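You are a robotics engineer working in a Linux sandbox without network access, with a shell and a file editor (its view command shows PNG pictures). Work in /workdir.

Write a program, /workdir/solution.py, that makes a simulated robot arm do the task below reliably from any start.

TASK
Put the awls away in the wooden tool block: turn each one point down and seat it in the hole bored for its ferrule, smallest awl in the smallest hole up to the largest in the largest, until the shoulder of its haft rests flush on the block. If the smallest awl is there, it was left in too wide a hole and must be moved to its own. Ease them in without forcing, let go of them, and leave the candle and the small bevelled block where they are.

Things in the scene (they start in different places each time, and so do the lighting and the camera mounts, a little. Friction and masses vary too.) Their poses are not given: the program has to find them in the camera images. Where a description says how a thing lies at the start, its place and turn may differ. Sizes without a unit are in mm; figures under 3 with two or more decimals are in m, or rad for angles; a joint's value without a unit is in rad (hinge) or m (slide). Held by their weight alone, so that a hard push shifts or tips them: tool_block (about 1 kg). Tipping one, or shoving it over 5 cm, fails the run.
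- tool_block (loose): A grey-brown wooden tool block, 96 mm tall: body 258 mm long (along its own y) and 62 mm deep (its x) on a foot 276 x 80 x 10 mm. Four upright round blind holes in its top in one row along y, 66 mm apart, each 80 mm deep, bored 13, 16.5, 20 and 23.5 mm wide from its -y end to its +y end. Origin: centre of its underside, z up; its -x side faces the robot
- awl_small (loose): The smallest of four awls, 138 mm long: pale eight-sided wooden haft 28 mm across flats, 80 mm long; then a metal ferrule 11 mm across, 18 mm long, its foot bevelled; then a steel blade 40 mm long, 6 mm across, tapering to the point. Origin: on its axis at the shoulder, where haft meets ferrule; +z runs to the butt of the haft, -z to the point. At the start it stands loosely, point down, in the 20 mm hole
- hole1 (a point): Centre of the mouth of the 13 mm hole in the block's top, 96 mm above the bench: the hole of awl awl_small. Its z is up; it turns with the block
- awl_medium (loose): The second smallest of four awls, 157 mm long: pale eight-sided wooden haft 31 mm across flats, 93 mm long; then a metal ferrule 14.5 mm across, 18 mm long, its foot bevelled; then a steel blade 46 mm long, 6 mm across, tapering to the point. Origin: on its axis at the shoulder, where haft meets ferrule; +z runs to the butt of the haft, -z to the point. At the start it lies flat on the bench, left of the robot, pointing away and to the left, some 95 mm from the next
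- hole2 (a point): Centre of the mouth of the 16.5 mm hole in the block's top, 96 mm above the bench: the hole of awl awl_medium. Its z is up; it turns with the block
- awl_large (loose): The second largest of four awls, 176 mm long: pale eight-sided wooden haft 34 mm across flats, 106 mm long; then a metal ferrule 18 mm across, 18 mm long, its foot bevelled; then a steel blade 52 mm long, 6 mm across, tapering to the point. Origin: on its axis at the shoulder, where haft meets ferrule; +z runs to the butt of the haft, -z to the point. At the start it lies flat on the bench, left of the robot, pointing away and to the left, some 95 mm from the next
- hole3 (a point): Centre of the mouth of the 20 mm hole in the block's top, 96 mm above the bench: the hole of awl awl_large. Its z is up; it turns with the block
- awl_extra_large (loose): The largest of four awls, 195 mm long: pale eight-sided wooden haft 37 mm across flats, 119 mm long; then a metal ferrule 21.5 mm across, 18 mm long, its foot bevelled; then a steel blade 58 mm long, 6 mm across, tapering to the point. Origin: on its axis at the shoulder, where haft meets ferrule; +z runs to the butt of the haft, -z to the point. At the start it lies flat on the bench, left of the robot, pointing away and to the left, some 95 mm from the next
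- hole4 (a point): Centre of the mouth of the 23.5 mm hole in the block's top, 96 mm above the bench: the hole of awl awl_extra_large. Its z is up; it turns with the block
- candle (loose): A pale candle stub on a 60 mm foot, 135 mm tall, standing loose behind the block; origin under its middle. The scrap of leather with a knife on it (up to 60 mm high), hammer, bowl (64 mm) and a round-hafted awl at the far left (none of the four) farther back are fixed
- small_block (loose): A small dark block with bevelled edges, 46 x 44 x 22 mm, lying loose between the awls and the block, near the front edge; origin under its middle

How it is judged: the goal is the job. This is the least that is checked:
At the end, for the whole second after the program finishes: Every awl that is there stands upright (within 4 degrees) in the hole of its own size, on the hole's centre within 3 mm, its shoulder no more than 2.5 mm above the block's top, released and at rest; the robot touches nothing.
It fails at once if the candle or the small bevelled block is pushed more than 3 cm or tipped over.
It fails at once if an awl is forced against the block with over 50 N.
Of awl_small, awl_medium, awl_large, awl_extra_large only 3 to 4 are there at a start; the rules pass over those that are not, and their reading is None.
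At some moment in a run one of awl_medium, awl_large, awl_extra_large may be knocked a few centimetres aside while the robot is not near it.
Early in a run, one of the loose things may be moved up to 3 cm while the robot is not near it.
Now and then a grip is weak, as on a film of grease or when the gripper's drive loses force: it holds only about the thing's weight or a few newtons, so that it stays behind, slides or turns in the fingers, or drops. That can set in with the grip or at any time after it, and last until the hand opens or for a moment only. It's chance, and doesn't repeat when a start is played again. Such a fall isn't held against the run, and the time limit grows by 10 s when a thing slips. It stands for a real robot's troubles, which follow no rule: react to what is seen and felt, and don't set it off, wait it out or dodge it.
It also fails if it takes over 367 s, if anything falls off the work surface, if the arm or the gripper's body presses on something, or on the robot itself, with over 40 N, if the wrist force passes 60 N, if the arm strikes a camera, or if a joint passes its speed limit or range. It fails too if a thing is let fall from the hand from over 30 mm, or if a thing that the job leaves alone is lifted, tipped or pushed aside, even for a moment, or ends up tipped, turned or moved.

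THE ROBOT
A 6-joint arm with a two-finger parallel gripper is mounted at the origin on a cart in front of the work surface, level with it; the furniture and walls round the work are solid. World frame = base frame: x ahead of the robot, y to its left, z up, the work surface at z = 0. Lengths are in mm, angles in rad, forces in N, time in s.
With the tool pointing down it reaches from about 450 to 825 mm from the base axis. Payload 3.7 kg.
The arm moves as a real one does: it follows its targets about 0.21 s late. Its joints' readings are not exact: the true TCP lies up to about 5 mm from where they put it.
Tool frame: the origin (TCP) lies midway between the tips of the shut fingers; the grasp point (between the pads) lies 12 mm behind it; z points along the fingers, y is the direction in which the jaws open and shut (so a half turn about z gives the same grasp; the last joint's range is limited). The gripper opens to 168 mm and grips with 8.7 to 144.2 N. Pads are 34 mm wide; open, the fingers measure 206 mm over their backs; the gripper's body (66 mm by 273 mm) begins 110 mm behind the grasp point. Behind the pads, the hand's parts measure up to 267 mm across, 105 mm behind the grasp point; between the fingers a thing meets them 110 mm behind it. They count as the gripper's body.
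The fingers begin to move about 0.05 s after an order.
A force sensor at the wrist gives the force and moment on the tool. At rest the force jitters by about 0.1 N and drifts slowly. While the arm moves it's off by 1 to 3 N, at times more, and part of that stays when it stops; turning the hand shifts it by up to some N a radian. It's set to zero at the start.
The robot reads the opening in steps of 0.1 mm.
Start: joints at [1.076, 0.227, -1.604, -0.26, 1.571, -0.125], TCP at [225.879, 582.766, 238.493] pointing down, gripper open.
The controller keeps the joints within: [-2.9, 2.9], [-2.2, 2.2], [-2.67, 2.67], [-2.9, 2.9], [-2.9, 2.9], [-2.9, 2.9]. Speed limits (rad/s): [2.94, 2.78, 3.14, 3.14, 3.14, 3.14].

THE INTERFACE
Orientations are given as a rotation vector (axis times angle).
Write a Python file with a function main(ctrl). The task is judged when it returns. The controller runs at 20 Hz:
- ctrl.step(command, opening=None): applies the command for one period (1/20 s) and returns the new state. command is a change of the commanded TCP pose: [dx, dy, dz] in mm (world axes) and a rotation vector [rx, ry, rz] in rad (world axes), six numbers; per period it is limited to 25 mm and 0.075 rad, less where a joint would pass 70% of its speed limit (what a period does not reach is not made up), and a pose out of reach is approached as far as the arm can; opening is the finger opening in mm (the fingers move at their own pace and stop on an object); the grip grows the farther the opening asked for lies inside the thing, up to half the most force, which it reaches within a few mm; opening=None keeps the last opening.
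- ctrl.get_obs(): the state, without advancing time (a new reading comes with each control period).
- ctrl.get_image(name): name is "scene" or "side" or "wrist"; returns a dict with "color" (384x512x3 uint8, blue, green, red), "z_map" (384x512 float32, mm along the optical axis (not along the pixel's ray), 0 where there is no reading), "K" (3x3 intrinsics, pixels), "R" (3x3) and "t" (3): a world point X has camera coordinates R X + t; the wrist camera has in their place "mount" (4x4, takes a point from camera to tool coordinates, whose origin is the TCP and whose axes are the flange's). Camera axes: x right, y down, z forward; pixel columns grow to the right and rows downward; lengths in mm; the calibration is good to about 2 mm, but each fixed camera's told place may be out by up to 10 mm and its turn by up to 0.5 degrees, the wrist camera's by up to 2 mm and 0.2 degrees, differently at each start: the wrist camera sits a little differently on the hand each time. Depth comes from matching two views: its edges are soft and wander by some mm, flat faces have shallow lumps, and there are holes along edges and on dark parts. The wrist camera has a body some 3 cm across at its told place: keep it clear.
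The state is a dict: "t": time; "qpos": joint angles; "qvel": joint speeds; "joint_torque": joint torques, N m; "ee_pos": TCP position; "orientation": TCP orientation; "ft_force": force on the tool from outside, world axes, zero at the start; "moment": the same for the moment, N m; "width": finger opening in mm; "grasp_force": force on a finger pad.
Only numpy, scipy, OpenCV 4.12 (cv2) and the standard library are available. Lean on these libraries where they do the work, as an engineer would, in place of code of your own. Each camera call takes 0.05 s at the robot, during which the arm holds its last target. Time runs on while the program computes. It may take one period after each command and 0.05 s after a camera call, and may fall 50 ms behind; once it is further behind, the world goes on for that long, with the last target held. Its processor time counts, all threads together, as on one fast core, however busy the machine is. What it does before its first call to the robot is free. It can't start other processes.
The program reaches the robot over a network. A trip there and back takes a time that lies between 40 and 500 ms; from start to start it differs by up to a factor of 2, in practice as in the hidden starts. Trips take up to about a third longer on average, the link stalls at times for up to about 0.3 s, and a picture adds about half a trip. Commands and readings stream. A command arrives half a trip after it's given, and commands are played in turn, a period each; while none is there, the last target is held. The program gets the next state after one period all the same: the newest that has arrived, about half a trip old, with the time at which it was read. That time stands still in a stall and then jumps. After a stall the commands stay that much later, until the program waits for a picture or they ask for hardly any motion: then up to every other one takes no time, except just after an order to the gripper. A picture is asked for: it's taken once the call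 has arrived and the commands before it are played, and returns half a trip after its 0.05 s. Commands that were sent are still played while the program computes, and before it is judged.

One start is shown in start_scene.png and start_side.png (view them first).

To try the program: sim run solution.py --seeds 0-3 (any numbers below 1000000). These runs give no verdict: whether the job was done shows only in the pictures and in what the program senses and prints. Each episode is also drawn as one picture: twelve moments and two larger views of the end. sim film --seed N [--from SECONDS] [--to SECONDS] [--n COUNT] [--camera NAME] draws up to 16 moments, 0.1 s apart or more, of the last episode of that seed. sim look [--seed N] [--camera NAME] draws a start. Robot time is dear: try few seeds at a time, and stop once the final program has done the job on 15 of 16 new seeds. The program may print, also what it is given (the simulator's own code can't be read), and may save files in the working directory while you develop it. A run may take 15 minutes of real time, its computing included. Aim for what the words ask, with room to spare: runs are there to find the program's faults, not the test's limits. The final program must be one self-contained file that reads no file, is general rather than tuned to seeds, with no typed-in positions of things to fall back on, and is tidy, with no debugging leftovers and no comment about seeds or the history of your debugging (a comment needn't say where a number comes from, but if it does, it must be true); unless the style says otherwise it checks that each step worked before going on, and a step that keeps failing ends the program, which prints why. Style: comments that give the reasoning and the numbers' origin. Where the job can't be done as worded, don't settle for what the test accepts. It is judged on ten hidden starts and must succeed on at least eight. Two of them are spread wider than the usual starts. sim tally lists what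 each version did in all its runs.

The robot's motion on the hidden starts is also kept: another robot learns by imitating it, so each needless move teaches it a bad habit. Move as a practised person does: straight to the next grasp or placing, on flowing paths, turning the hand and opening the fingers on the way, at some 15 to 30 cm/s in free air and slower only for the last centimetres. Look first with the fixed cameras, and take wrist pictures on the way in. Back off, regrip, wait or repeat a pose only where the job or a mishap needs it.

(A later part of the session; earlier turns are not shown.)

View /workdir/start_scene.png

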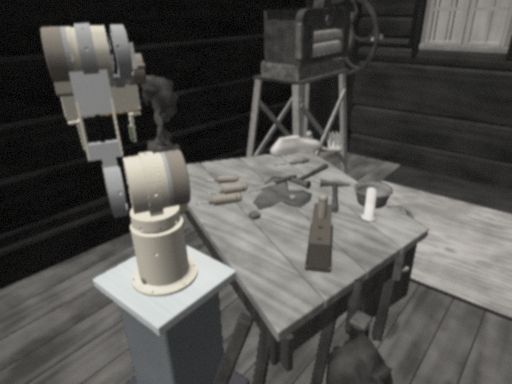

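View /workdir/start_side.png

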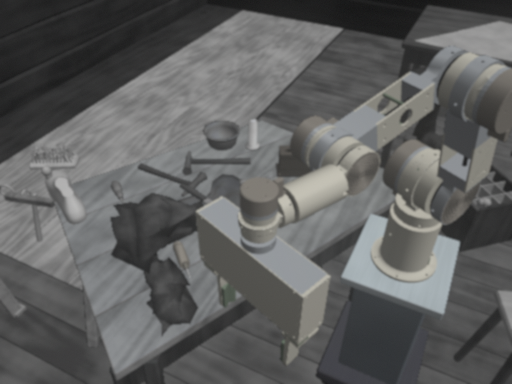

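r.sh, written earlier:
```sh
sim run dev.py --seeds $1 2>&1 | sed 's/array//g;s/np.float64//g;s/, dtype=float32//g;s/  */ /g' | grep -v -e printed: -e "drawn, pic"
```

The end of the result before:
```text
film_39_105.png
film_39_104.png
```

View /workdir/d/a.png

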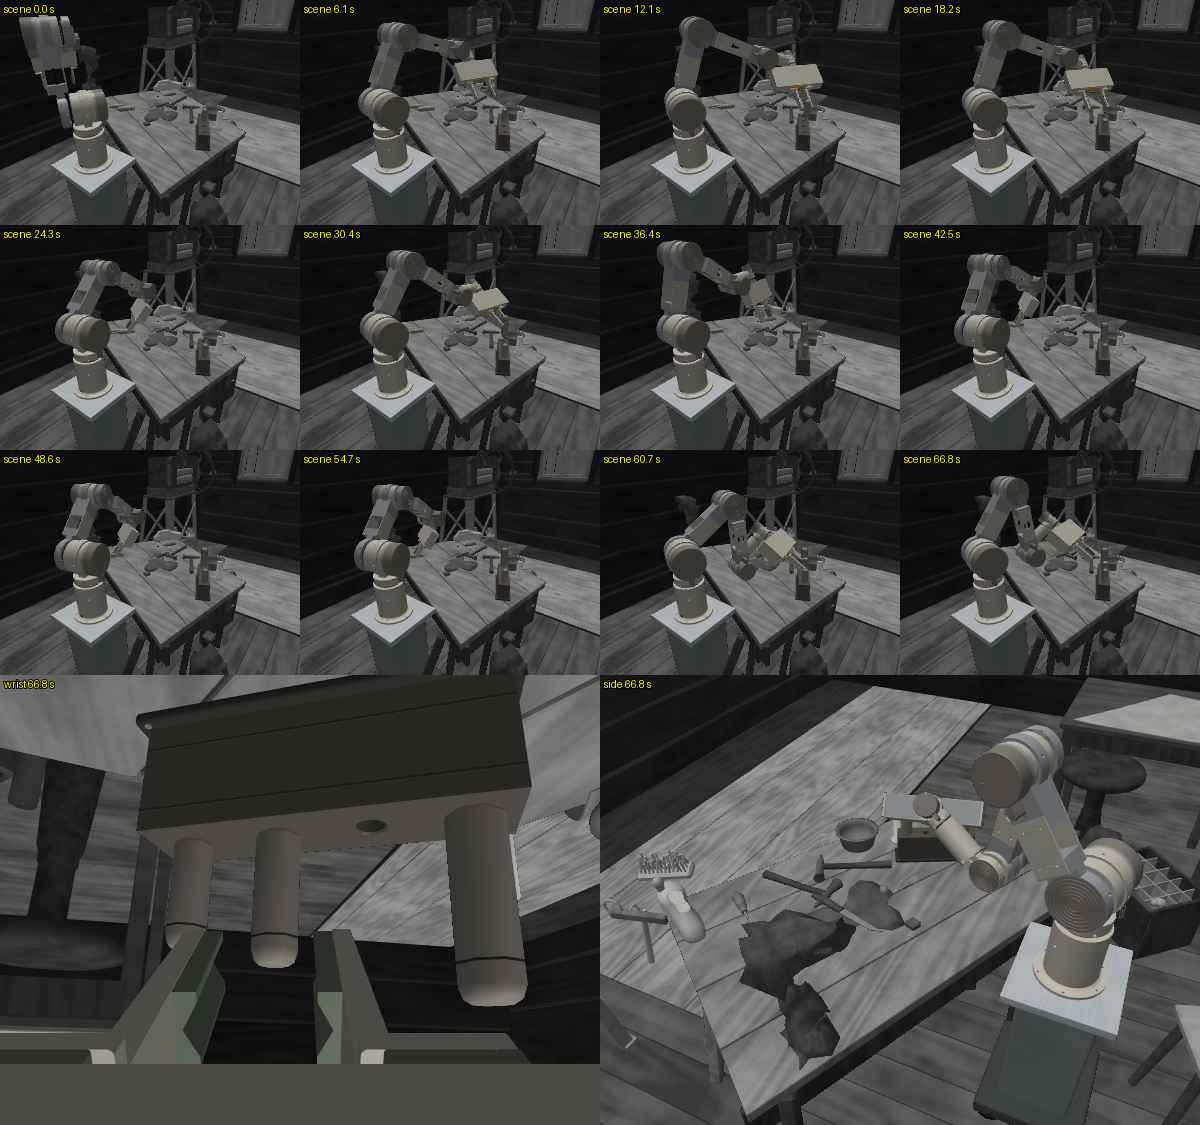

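```bash
cd /workdir && cat src/4_job.py
```

```bash
cd /workdir && cat src/3_move.py
```

```bash
cd /workdir && cat src/1_head.py; cat r.sh ed.py; sim tally | tail -40
```

```bash
cd /workdir && cat src/2_see.py
```

```text
# ---------------------------------------------------------------- the job

GRIP_ANGLE = np.radians(55)  # between fingers and awl
GRIP_PLACE = 32.0            # from the shoulder up the haft
STAND_OFF = 90.0             # back along the fingers, where the wrist camera sees a whole awl
HOVER = 50.0                 # the point's height over the block when carried: most of what it can slip
RELEASE_PLAY = 14.0          # at this much over the haft, the fingers still fit between two awls
LOOK_OPENING = 100.0         # shows an awl that was knocked a few centimetres aside
TIGHT = 3.0                  # shortfall of room that the margins round a finger still absorb
TRIES = 6


def balls(points, radius):
    return np.c_[points, np.full(len(points), radius)]


def gap(some, others):
    """Least distance between two sets of balls."""
    return (cdist(some[:, :3], others[:, :3]) - some[:, 3:] - others[:, 3]).min()


def held_at(size, angle, place):
    """An awl in the tool frame, gripped at an angle and a place on its haft."""
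    axis = np.array([np.sin(angle), 0, np.cos(angle)])
    return Awl(size, place * axis, axis)


def upright_pose(held, mouth, yaw):
    """The hand pose, near a given yaw, that stands the held awl's shoulder on a mouth."""
    turn = rotation(np.r_[0, 0, 0, yaw, -np.arctan2(held.axis[0], held.axis[2]), 0])
    turn = Rotation.align_vectors(-UP, turn.apply(held.axis))[0] * turn
    return make_pose(mouth - turn.apply(held.shoulder), turn, yaw)


def hover_pose(held, seat):
    """Where the awl waits for its picture: over the hole, and as near upright as keeps the
    hole in view.  The picture ends 7.7 degrees beyond the fingers' direction."""
    mouth = held.in_world(seat).shoulder
    for lean in np.arange(0, 0.4, 0.04):
        pose = seat + [0, 0, held.reach + HOVER, 0, lean, 0]
        x, _, z = to_tool(pose, mouth) - CAMERA
        if np.arctan2(x, z) < np.radians(2.5):
            break
    return pose


def stepped_back(pose):
    """Where the hand looks at a standing awl from, with its butt and the block's top in view."""
    pose = np.r_[pose[:4], max(pose[4], -GRIP_ANGLE), pose[5]]
    return shifted(backed_off(pose, STAND_OFF), 20 * UP)


def is_seated(awl, block):
    """A ferrule caught on the rim leaves the shoulder 14 mm up or more; seated awls read -4 to +3."""
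    offset = awl.shoulder - block.hole(awl.size)
    return -9 < offset[2] < 5 and np.linalg.norm(offset[:2]) < 25 and awl.axis[2] < -np.cos(0.07)


class Job:
    def __init__(self, ctrl):
        self.arm = Arm(ctrl)
        self.loose, self.seated = {}, {}  # awls by size
        scene, side = self.arm.look("scene"), self.arm.look("side")
        self.block, self.wood = find_block(scene)
        # The fixed cameras err by some 2 cm, so their points get wide balls.
        self.clutter = balls(np.r_[find_clutter(scene, self.block), find_clutter(side, self.block)], 28)
        above = self.block.local(scene.points[scene.over_bench(self.block.top[2] + 25, 200)])
        if np.sum(np.hypot(above[:, 0], above[:, 1] - HOLE_ALONG[2]) < 55) > 25:
            self.loose[0] = Awl(0, self.block.hole(2), -UP)
        self.spots = find_spots(scene, self.wood, self.block, self.standing())
        self.bench_places = []  # where awls have lain
        self.looked = []        # spots already inspected for an overlooked awl
        # A rag hangs just beside the starting hand, so its first move begins by drawing in
        # roughly towards the base.
        start = self.arm.pose
        self.departure = [(shifted(start, 170 * heading(np.arctan2(start[1], start[0]) + np.radians(194))), CRUISE)]

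    # ---- what is where

    def hole_of(self, awl):
        """The hole an awl stands or leans in, or None."""
        if awl.axis[2] > -0.7:
            return None
        mouth = awl.at((self.block.top[2] - awl.shoulder[2]) / awl.axis[2])
        gaps = [np.linalg.norm(mouth - self.block.hole(hole)) for hole in range(4)]
        return int(np.argmin(gaps)) if min(gaps) < 30 else None

    def standing(self):
        return [awl for awl in (*self.loose.values(), *self.seated.values()) if self.hole_of(awl) is not None]

    def free_holes(self):
        return sorted(set(range(4)) - {self.hole_of(awl) for awl in self.standing()})

    def obstacles(self, but=None):
        """Balls (x, y, z, radius) to keep out of."""
        awls = [awl.balls() + [0, 0, 0, 2] for awl in (*self.loose.values(), *self.seated.values())
                if awl.size != but]
        return np.concatenate([self.clutter, balls(self.block.surface(), 6), *awls])

    def update_block(self, view):
        """Refit the block to a wrist picture, taking the awls that stand in it along."""
        block = fit_block(view, self.block)
        if block is None:
            raise Setback("the block is not where it was")
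        holes = {hole: find_hole(view, block, hole) for hole in self.free_holes()}
        holes = {hole: mouth for hole, mouth in holes.items() if mouth is not None}
        if holes:
            block.top += np.mean([mouth - block.hole(hole) for hole, mouth in holes.items()], axis=0)
        for awl in self.standing():
            awl.shoulder = block.top + self.block.local(awl.shoulder) @ block.frame
        self.block = block
        return holes

    def update_lying(self, view):
        """Note the lying awls in a wrist picture; returns their sizes."""
        seen = [awl for awl in find_lying(view, self.wood, self.block, self.standing())
                if awl.size not in self.seated]
        self.loose.update({awl.size: awl for awl in seen})
        self.update_clutter(view)
        return {awl.size for awl in seen}

    def update_standing(self, view, hole, size):
        """Note an awl that a wrist picture shows in a hole; returns whether there is one."""
        awl = find_standing(view, self.block, hole, size)
        if awl is None:
            return False
        self.loose.pop(size, None)
        (self.seated if is_seated(awl, self.block) else self.loose)[size] = awl
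        self.update_clutter(view)
        return True

    def update_clutter(self, view):
        """Replace what was known of the surroundings by what a wrist picture shows of them."""
        old = self.clutter
        depth = view.sample(view.depth, old[None, :, :3], cv2.INTER_NEAREST)[0]
        old = old[(depth == 0) | (depth < view.project(old[:, :3])[1] - 25)]
        points = view.points[view.smooth() & view.over_bench(np.median(view.bench_points[:, 2]) + 10, 650)][::2]
        points = voxels(points, 9, 4)
        points = points[(hand_distance(to_tool(view.pose, points), view.opening) > 25)
                        & ~self.block.covers(points, 22)]
        clutter = np.r_[old, balls(points, 5)]
        for awl in (*self.loose.values(), *self.seated.values()):
            clutter = clutter[~awl.covers(clutter[:, :3], clutter[:, 3] + 5)]
        self.clutter = clutter

    # ---- planning

    def route(self, goal, opening, lead_in=(), held=None):
        """The lowest path to a goal that keeps clear of everything."""
        obstacles = self.obstacles()
        first = lead_in[-1][0] if lead_in else self.arm.pose
        best, best_room = None, -20.0
        # Where a straight way is out of the arm's range, it bows outwards or rights the hand.
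        for lean, bow, arch in product((1, 0), (0, 100), (0, 35, 70, 120, 180)):
            vias = [(first + share * (goal - first)) * [1, 1, 1, 1, lean, lean] for share in (0.25, 0.75)]
            legs = [(shifted(via, arch * UP + bow * unit(via[:3] * [1, 1, 0])), CRUISE) for via in vias]
            poses = path(self.arm.pose, [*lead_in, *legs, (goal, CRUISE)])
            if not feasible(poses, 0.2):
                continue
            away = np.minimum(*(np.linalg.norm(poses[:, :3] - end[:3], axis=1) for end in poses[[0, -1]]))
            free = poses[away > 25][::2]
            room = clearance(free, opening, obstacles, held) if len(free) else np.inf
            if room > 8:
                return poses
            if room > best_room + 3:
                best, best_room = poses, room
        if best is None:
            raise Setback("there is no clear way to move")
        return best

    def can_seat(self, held):
        """Whether an awl so held can be seen in the hand and brought to its hole."""
        angle = np.arctan2(held.axis[0], held.axis[2])
        return np.radians(18) < angle < np.radians(80) and self.plan_seat(held)[0] > -4

    def best_grasp(self, awl, options, to_seat):
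        """Of options (yaw, grip angle, place, opening), the first with room, else the roomiest."""
        obstacles, width = self.obstacles(awl.size), HAFT_WIDTH[awl.size]
        seatable = cache(lambda angle, place: not to_seat or self.can_seat(held_at(awl.size, angle, place)))
        best, tried = None, 0
        for yaw, angle, place, opening in options:
            tilt = np.arctan2(awl.axis @ heading(yaw), -awl.axis[2]) - angle
            pose = np.r_[awl.at(-place), yaw, tilt, 0]
            if awl.axis[2] > -0.25:  # pads reach below the axis, their low corner 4 mm off the bench
                pose[2] -= max(width / 2 - 17 * abs(np.sin(tilt)) - 4, 0)
            poses = np.array([backed_off(pose, back) for back in (STAND_OFF, 45, 20, 0)])
            if awl.axis[2] < -0.7:  # it is looked at from higher up, and drawn out upwards
                poses = np.r_[poses, [stepped_back(pose), shifted(pose, (awl.reach + HOVER) * UP)]]
            if not feasible(poses):
                continue
            shortfall = max(0.0, -clearance(poses, opening, obstacles))
            if (best is None or shortfall < best[0] - 1) and seatable(angle, place):
                best = (shortfall, pose, opening)
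            tried += 1
            if best and (best[0] < 1 or tried >= 60):
                break
        return best

    def plan_grasp(self, awl):
        """The best (shortfall of room, hand pose, opening) for gripping an awl."""
        width, lean = HAFT_WIDTH[awl.size], np.arccos(-awl.axis[2])
        bearing = np.arctan2(awl.shoulder[1], awl.shoulder[0])
        own_yaw = np.arctan2(awl.axis[1], awl.axis[0])
        if lean < 0.12:
            yaws = [(abs(turn), self.block.yaw + turn) for turn in np.radians([0, 30, -30, 60, -60, -90, 90])]
        elif lean < 0.8:
            yaws = [(0, own_yaw), (0.5, own_yaw + np.pi)]
        else:  # where the last joint cannot turn far enough, the pads swing the awl round
            yaws = [(8 * abs(turn), own_yaw + turn) for turn in np.radians([0, 7, -7])]
        options = [(cost + 2 * abs(angle - GRIP_ANGLE) + abs(place - GRIP_PLACE) / 30 + (22 - play) / 30,
                    wrap(yaw, bearing), angle, place, width + play)
                   for cost, yaw in yaws for angle in np.radians([55, 65, 74, 45, 35])
                   for place in (GRIP_PLACE, 24, 44, 58, 72) for play in (22, 12)]
        best = self.best_grasp(awl, [option[1:] for option in sorted(options)], True)
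        if best is None and lean > 0.8:  # it is taken any way it can be, to be laid down better
            best = self.best_grasp(awl, [
                (wrap(own_yaw + turn, bearing), np.pi / 2 - turn - tilt, place, width + 16)
                for tilt in (0, 0.35, -0.35, 0.65, -0.65) for turn in (0, np.pi) for place in (40, 70)], False)
        if best is None:
            raise Setback("no grip on it is within reach")
        return best

    def plan_seat(self, held, extra=()):
        """(Room, hand pose) for seating the held awl, best with the hand over the empty holes."""
        obstacles = np.concatenate([self.obstacles(held.size), *(awl.balls() for awl in extra)])
        tall = obstacles[obstacles[:, 2] > self.block.top[2] + 5]
        mouth = self.block.hole(held.size)
        bearing = np.arctan2(mouth[1], mouth[0])
        best = (-np.inf, None)
        for turn in np.radians([0, 25, -25, 50, -50, 75, -75, 90, -90, 110, -110, -140, 180]):
            pose = upright_pose(held, mouth, wrap(self.block.yaw + turn, bearing))
            hover = hover_pose(held, pose)
            poses = np.array([hover, pose, backed_off(pose, 40), stepped_back(pose)])
            if not feasible(poses):
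                continue
            room = clearance(poses, HAFT_WIDTH[held.size] + RELEASE_PLAY, obstacles)
            eye = hover[:3] + rotation(hover).apply(CAMERA)
            for seen in (mouth, held.in_world(hover).at(FERRULE_LENGTH)):  # hole and ferrule must be in sight
                room = np.min(segment_distance(tall[:, :3], eye, seen) - tall[:, 3] - 10, initial=room)
            if room > best[0]:
                best = (room, pose)
            if room > 2:
                break
        return best

    # ---- acting

    def move(self, goal, opening):
        """Take the empty hand to a pose, opening it on the way."""
        poses = self.route(goal, opening, self.departure)
        self.arm.opening, self.departure = opening, []
        self.arm.follow(poses)

    def inspect(self, place):
        """Take a wrist picture of a place on the bench, from some 45 cm."""
        bearing = np.arctan2(place[1], place[0])
        for turn, tilt in ((0.9, 0.2), (0.9, 0.45), (0.9, 0), (1.6, 0.3), (2.2, 0.5), (0, -0.4), (0.9, -0.3)):
            pose = backed_off(np.r_[place[:2], 0, bearing + turn, tilt, 0], 255)
            if feasible(pose[None]) and clearance(pose[None], MAX_OPENING, self.obstacles()) > 0:
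                self.move(pose, MAX_OPENING)
                self.update_lying(self.arm.look())
                return

    def survey(self):
        """Look at the awls that lie to the robot's left, on the way from the start."""
        left = [spot for spot in self.spots if spot[1] > 50]
        if left:
            self.bench_places.append((np.min(left, axis=0) + np.max(left, axis=0)) / 2)
            self.inspect(self.bench_places[0])

    def approach(self, size):
        """Go to a loose awl and look at it; returns the grasp that fits what is seen."""
        grasp = self.plan_grasp(self.loose[size])
        for _ in range(3):
            pose, hole = grasp[1], self.hole_of(self.loose[size])
            self.move(backed_off(pose, STAND_OFF) if hole is None else stepped_back(pose), LOOK_OPENING)
            view = self.arm.look()
            if hole is None:
                found = size in self.update_lying(view)
            else:
                self.update_block(view)
                found = self.update_standing(view, hole, size)
            if not found:
                del self.loose[size]
                raise Setback("it is not where it was")
            if size in self.seated:
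                return None
            grasp = self.plan_grasp(self.loose[size])
            change = grasp[1] - pose
            if abs(change[3:]).max() < 0.6 and np.linalg.norm(change[:3]) < 70:
                return grasp
        raise Setback("it does not keep still")

    def pick(self, size, grasp):
        """Reach in and grip an awl; returns it in the tool frame."""
< truncated lines 296-315 >
...tual != size and actual not in self.seated and abs(HAFT_WIDTH[actual] - 0.4 - felt) < 0.3:
                self.loose[actual], size = replace(self.loose.pop(size), size=actual), actual
        # An octagon is 8% wider over its corners than over its flats.
        if felt is None or not -2.0 < felt - HAFT_WIDTH[size] < 0.08 * HAFT_WIDTH[size] + 1:
            raise Setback("the fingers did not close on its haft")
        arm.picked_at = pose
        held = self.loose.pop(size).in_tool(arm.reading)
        return Awl(size, held.shoulder * [1, 0, 1], unit(held.axis * [1, 0, 1]))

    def plan_slide(self, size):
        """(Awl, hand pose, width, room, shift) for parting an awl from what hems it in, or None.

        The awl or its neighbour is taken from above wherever the fingers fit, be it by the
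        butt or the blade, and slid sideways: rather outwards, away from the bench's edge.
        """
        target, best, best_merit = self.loose[size], None, -np.inf
        for awl in self.loose.values():
            if abs(awl.axis[2]) > 0.2 or (awl is not target and gap(awl.balls(), target.balls()) > 30):
                continue
            obstacles, length = self.obstacles(awl.size), HAFT_LENGTH[awl.size]
            yaw = wrap(np.arctan2(awl.axis[1], awl.axis[0]), self.arm.pose[3])
            ways = [sign * 35 * heading(yaw + np.pi / 2) for sign in (1, -1)]
            gains = [min(gap(awl.balls() + np.r_[way, 0], obstacles), 30)
                     + 8 * unit(way) @ unit(awl.shoulder) for way in ways]
            places = (-length / 2, -20, 25 - length, 8 - length, FERRULE_LENGTH + 22, awl.reach - 8)
            for rank, along in enumerate(places):
                width = HAFT_WIDTH[awl.size] if along < 0 else 5.0
                for turn in (0, -np.pi):
                    pose = np.r_[awl.at(along) - 7 * UP, yaw + turn, 0.1, 0]
                    if feasible(pose[None]):
                        room = clearance(pose[None], width + 12, obstacles)
                        merit = 5 * min(room, 1) + max(gains) - 2 * rank + 3 * turn
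                        if room > -5 and merit > best_merit:
                            best, best_merit = (awl, pose, width, room, ways[np.argmax(gains)]), merit
        return best

    def slide(self, awl, pose, width, room, shift):
        arm = self.arm
        self.move(shifted(pose, 55 * UP), width + 12)
        if room > -2:
            arm.follow(path(arm.pose, [(pose, 80)]))
        else:
            arm.follow(path(arm.pose, [(shifted(pose, 32 * UP), 80)]))
            if not arm.press(pose, 10):
                raise Setback("the fingers do not get down to part it from its neighbour")
        if arm.grip(max(width, 12)) is None:
            raise Setback("the fingers missed while parting it from its neighbour")
        arm.follow(path(arm.pose, [(shifted(pose, shift), 80)]))
        arm.release(width + 16)
        awl.shoulder = awl.shoulder + shift
        arm.follow(path(arm.pose, [(shifted(arm.pose, 60 * UP), 200)]))

    def carry(self, held):
        """Lift the held awl clear, turn it point down on the way and hold it over its hole."""
        arm = self.arm
        hover = hover_pose(held, self.plan_seat(held)[1])
        awl = held.in_world(arm.pose)
        point = awl.at(awl.reach)
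        if self.block.covers(point, 8) and awl.axis[2] < -0.7:  # drawn out along its own axis
            rise = self.block.top[2] + HOVER - point[2]
            lead_in = [(shifted(arm.pose, -15 * awl.axis), 80), (shifted(arm.pose, -rise * awl.axis), 200)]
        elif point[2] < self.block.top[2] + 20 and awl.axis[2] > -0.7:
            lead_in = [(shifted(arm.pose, 15 * UP), 100), (shifted(arm.pose, 60 * UP), 220)]
        else:
            lead_in = []
        poses = self.route(hover, HAFT_WIDTH[held.size], lead_in, held)
        arm.follow(poses[:-4])
        arm.ease_grip(HAFT_WIDTH[held.size])
        arm.follow(poses[-4:])

    def insert(self, held, mouth):
        """Lower the awl into its hole until the shoulder rests on the block."""
        arm = self.arm
        seat = upright_pose(held, mouth, arm.pose[3])
        arm.follow(path(arm.pose, [(shifted(seat, (held.reach + 15) * UP), 110),
                                   (shifted(seat, (FERRULE_LENGTH + 8) * UP), 90),
                                   (shifted(seat, (FERRULE_LENGTH + 1) * UP), 40)]), 8)
        arm.press(seat, 5)
        # A ferrule on the rim stops 14 mm short or more; less means that the awl has slid down.
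        if arm.reading[2] - seat[2] > 12:
            raise Setback("the ferrule did not go in")

    def seat(self, held):
        """Carry the held awl to its hole and ease it in, going by what the wrist camera sees."""
        arm, size = self.arm, held.size
        for _ in range(4):
            if not self.can_seat(held):
                break
            try:
                self.carry(held)
                view = arm.look()
                seen, whole = find_held(view, size, self.block, self.standing())
                if seen is None:
                    raise Setback("it is not to be seen in the fingers")
                turned, held = seen.axis @ held.axis < np.cos(0.2), seen
                if not whole:
                    break
                mouth = self.update_block(view).get(size)
                if mouth is None or turned or np.linalg.norm((mouth - view.pose[:3])[:2]) > 30:
                    continue  # worth a look from the right place
                self.insert(held, mouth)
                return
            except WeakGrip:
                # Only opening the hand cures it.  If the awl came along, it is first set back down.
                arm.settle()
                if not arm.lost:
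                    arm.press(arm.picked_at, 6)
                raise
            except Setback as why:
                if arm.grip(HAFT_WIDTH[size]) is None:
                    raise
                print(f"{NAMES[size]} awl: {why}; it is still held, trying again")
        self.lay_down(held)
        raise Setback("it had to be laid down for a new grip")

    def let_go(self, size):
        """Release the inserted awl, and check on the way out that it sits flush and upright."""
        arm = self.arm
        arm.release(HAFT_WIDTH[size] + RELEASE_PLAY)
        arm.follow(path(arm.pose, [(backed_off(arm.pose, 40), 180), (stepped_back(arm.pose), CRUISE)]), 30)
        # Awl and block are compared within one picture, so the arm need not be at rest.
        view = arm.look(within=40)
        block = fit_block(view, self.block)
        awl = block and find_standing(view, block, size, size)
        if awl and is_seated(awl, block):
            self.seated[size] = Awl(size, self.block.hole(size), -UP)
            return
        view = arm.look()
        self.update_block(view)
        self.update_standing(view, size, size)
        if size not in self.seated:
            raise Setback("it does not sit flush")

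    def lay_down(self, held):
        """Put an awl that sits badly in the fingers on the bench, level and easy to pick again."""
        arm, obstacles = self.arm, self.obstacles()
        angle = np.arctan2(held.axis[0], held.axis[2])
        tilt = np.clip(wrap(np.pi - 2 * angle) / 2, -0.9, 1.15)  # beyond, the hand meets the bench
        flip = np.pi if np.sin(angle + tilt) < 0 else 0
        best, best_room = None, -5.0
        # Places where awls have lain will do, and any farther out, away from the bench's edge.
        for place, farther, turn in product(self.bench_places[::-1], (20, 90, 160), (1.7, 1.2, 2.2)):
            bearing, radius = np.arctan2(place[1], place[0]), np.hypot(place[0], place[1]) + farther
            pose = np.r_[radius * heading(bearing)[:2], 22, bearing + turn - flip, tilt, 0]
            poses = np.array([pose, backed_off(pose, 40), stepped_back(pose)])
            if feasible(poses):
                room = min(clearance(poses, 60, obstacles), gap(held.in_world(pose).balls(), obstacles), 25)
                if room > best_room:
                    best, best_room = pose, room
        if best is None:
            raise Failure("there is nowhere to lay down an awl that sits badly in the fingers")
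        above = shifted(best, (20 + 130 * abs(held.in_world(best).axis[2])) * UP)
        arm.grip(HAFT_WIDTH[held.size])
        arm.follow(self.route(above, HAFT_WIDTH[held.size], [(shifted(arm.pose, 60 * UP), 150)], held))
        arm.ease_grip(HAFT_WIDTH[held.size])  # lets it swing level as it touches
        arm.settle()
        arm.press(shifted(best, -10 * UP), 8)
        arm.release(HAFT_WIDTH[held.size] + 22)
        self.loose[held.size] = replace(held.in_world(best), axis=heading(best[3] + flip))

    def withdraw(self):
        """After a setback: open the hand and get it clear of whatever it is near."""
        arm = self.arm
        arm.release(max(arm.opening, HAFT_WIDTH[3] + RELEASE_PLAY))
        at_block = self.block.covers(arm.pose[:3] - 85 * UP, 25)
        if arm.pose[2] < 70 or at_block:
            arm.follow(path(arm.pose, [(backed_off(arm.pose, 40), 150), (stepped_back(arm.pose), 200)]), 30)

    def inspect_block(self, size):
        """Look along the block from above the awls, for one that stands in a hole or lies near."""
        for turn in np.radians([0, 30, -30, 60]):
            pose = backed_off(np.r_[self.block.top + 45 * UP, self.block.yaw + turn, -0.65, 0], 150)
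            if feasible(pose[None]) and clearance(pose[None], MAX_OPENING, self.obstacles()) > 0:
                self.move(pose, MAX_OPENING)
                view = self.arm.look()
                self.update_block(view)
                if not any(self.update_standing(view, hole, size) for hole in self.free_holes()):
                    self.update_lying(view)
                return

    def new_spots(self):
        """What the fixed cameras show lying about, other than the awls already known."""
        spots = []
        for camera in ("scene", "side"):
            spots += find_spots(self.arm.look(camera), self.wood, self.block, self.standing())
        return [spot for spot in spots if not any(awl.covers(spot, 35) for awl in self.loose.values())]

    def search(self, size, last_seen):
        """Find an awl that got away: where the fixed cameras point, below the hand, on the block."""
        def places():
            if self.block.covers(last_seen * [1, 1, 0], 15):
                yield self.block.top
            yield from sorted(self.new_spots(), key=lambda spot: np.linalg.norm(spot - last_seen))[:4]
            yield last_seen * [1, 1, 0]
            for side in (0, 1, -1):
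                yield self.block.top + side * 130 * self.block.frame[0]

        for place in places():
            try:
                if place[2] > 60 and self.block.covers(place * [1, 1, 0], 30):
                    self.inspect_block(size)
                else:
                    self.inspect(place)
            except Setback as why:
                print(f"{NAMES[size]} awl: while searching, {why}")
            if size in self.loose or size in self.seated:
                return
        raise Failure(f"the {NAMES[size]} awl cannot be found")

    def put_away(self, size):
        """One try at an awl; afterwards it is seated, or loose with its place known."""
        awl, gripped_at = replace(self.loose[size]), None
        try:
            grasp = self.approach(size)
            if grasp is None:
                return
            awl = replace(self.loose[size])
            if grasp[0] > TIGHT and self.hole_of(awl) is None:
                if self.next_size() != size:
                    return  # its neighbour is better taken first
                if plan := self.plan_slide(size):
                    self.slide(*plan)
                    return
            held = self.pick(size, grasp)
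            gripped_at, size = self.arm.pose[:3], held.size
            awl.size = size
            if awl.middle[2] < 40:
                self.bench_places.append(awl.middle)
            self.seat(held)
            self.let_go(size)
        except Setback as why:
            print(f"{NAMES[size]} awl: {why}")
            last_seen = awl.middle if gripped_at is None else self.arm.reading[:3]
            self.withdraw()
            if size in self.loose or size in self.seated:
                return
            if gripped_at is not None and np.linalg.norm(last_seen - gripped_at) < 110:
                self.loose[size] = awl  # most likely it stayed behind
            else:
                self.search(size, last_seen)

    def next_size(self):
        """An awl in a wrong hole comes first; then the smallest, which keeps the hand over empty
        holes.  If that one is hemmed in, another may go first if it leaves room at the block."""
        order = sorted(self.loose, key=lambda size: (self.hole_of(self.loose[size]) is None, size))
        if len(order) == 1 or self.hole_of(self.loose[order[0]]) is not None:
            return order[0]
        for i, size in enumerate(order):
            placed = [Awl(other, self.block.hole(other), -UP) for other in order[:i + 1]]
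            if all(self.plan_seat(held_at(awl.size, GRIP_ANGLE, GRIP_PLACE), extra=placed[:k] + placed[i:])[0] > 2
                   for k, awl in enumerate(placed[:i])):
                try:
                    if self.plan_grasp(self.loose[size])[0] <= TIGHT:
                        return size
                except Setback:
                    continue
        return order[0]

    def find_overlooked(self):
        """Ask the fixed cameras whether an awl was hidden from the first look."""
        for spot in self.new_spots():
            if spot[1] > 50 and all(np.linalg.norm(spot - place) > 120 for place in self.looked):
                self.looked.append(spot)
                self.inspect(spot)
        return bool(self.loose)

    def run(self):
        self.survey()
        tries, skipped = [0] * 4, set()
        while self.loose or (len(self.seated) < 4 and self.find_overlooked()):
            # There is hardly room to fill a gap in the row later, so make sure before leaving one.
            missing = set(range(1, min(self.loose))) - set(self.seated) - skipped
            if missing:
                skipped |= missing
                self.find_overlooked()
            size = self.next_size()
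            if tries[size] == TRIES:
                raise Failure(f"the {NAMES[size]} awl is not in its hole after {TRIES} tries")
            tries[size] += 1
            self.put_away(size)
            if size in self.seated:
                print(f"{NAMES[size]} awl seated at {self.arm.state['t']:.1f} s")
        if len(self.seated) < 3:
            raise Failure(f"only {len(self.seated)} awls were found, of at least three")


def main(ctrl):
    try:
        Job(ctrl).run()
        print("done: every awl found is seated")
    except (Failure, Setback) as why:
        print(f"stopped: {why}")
```

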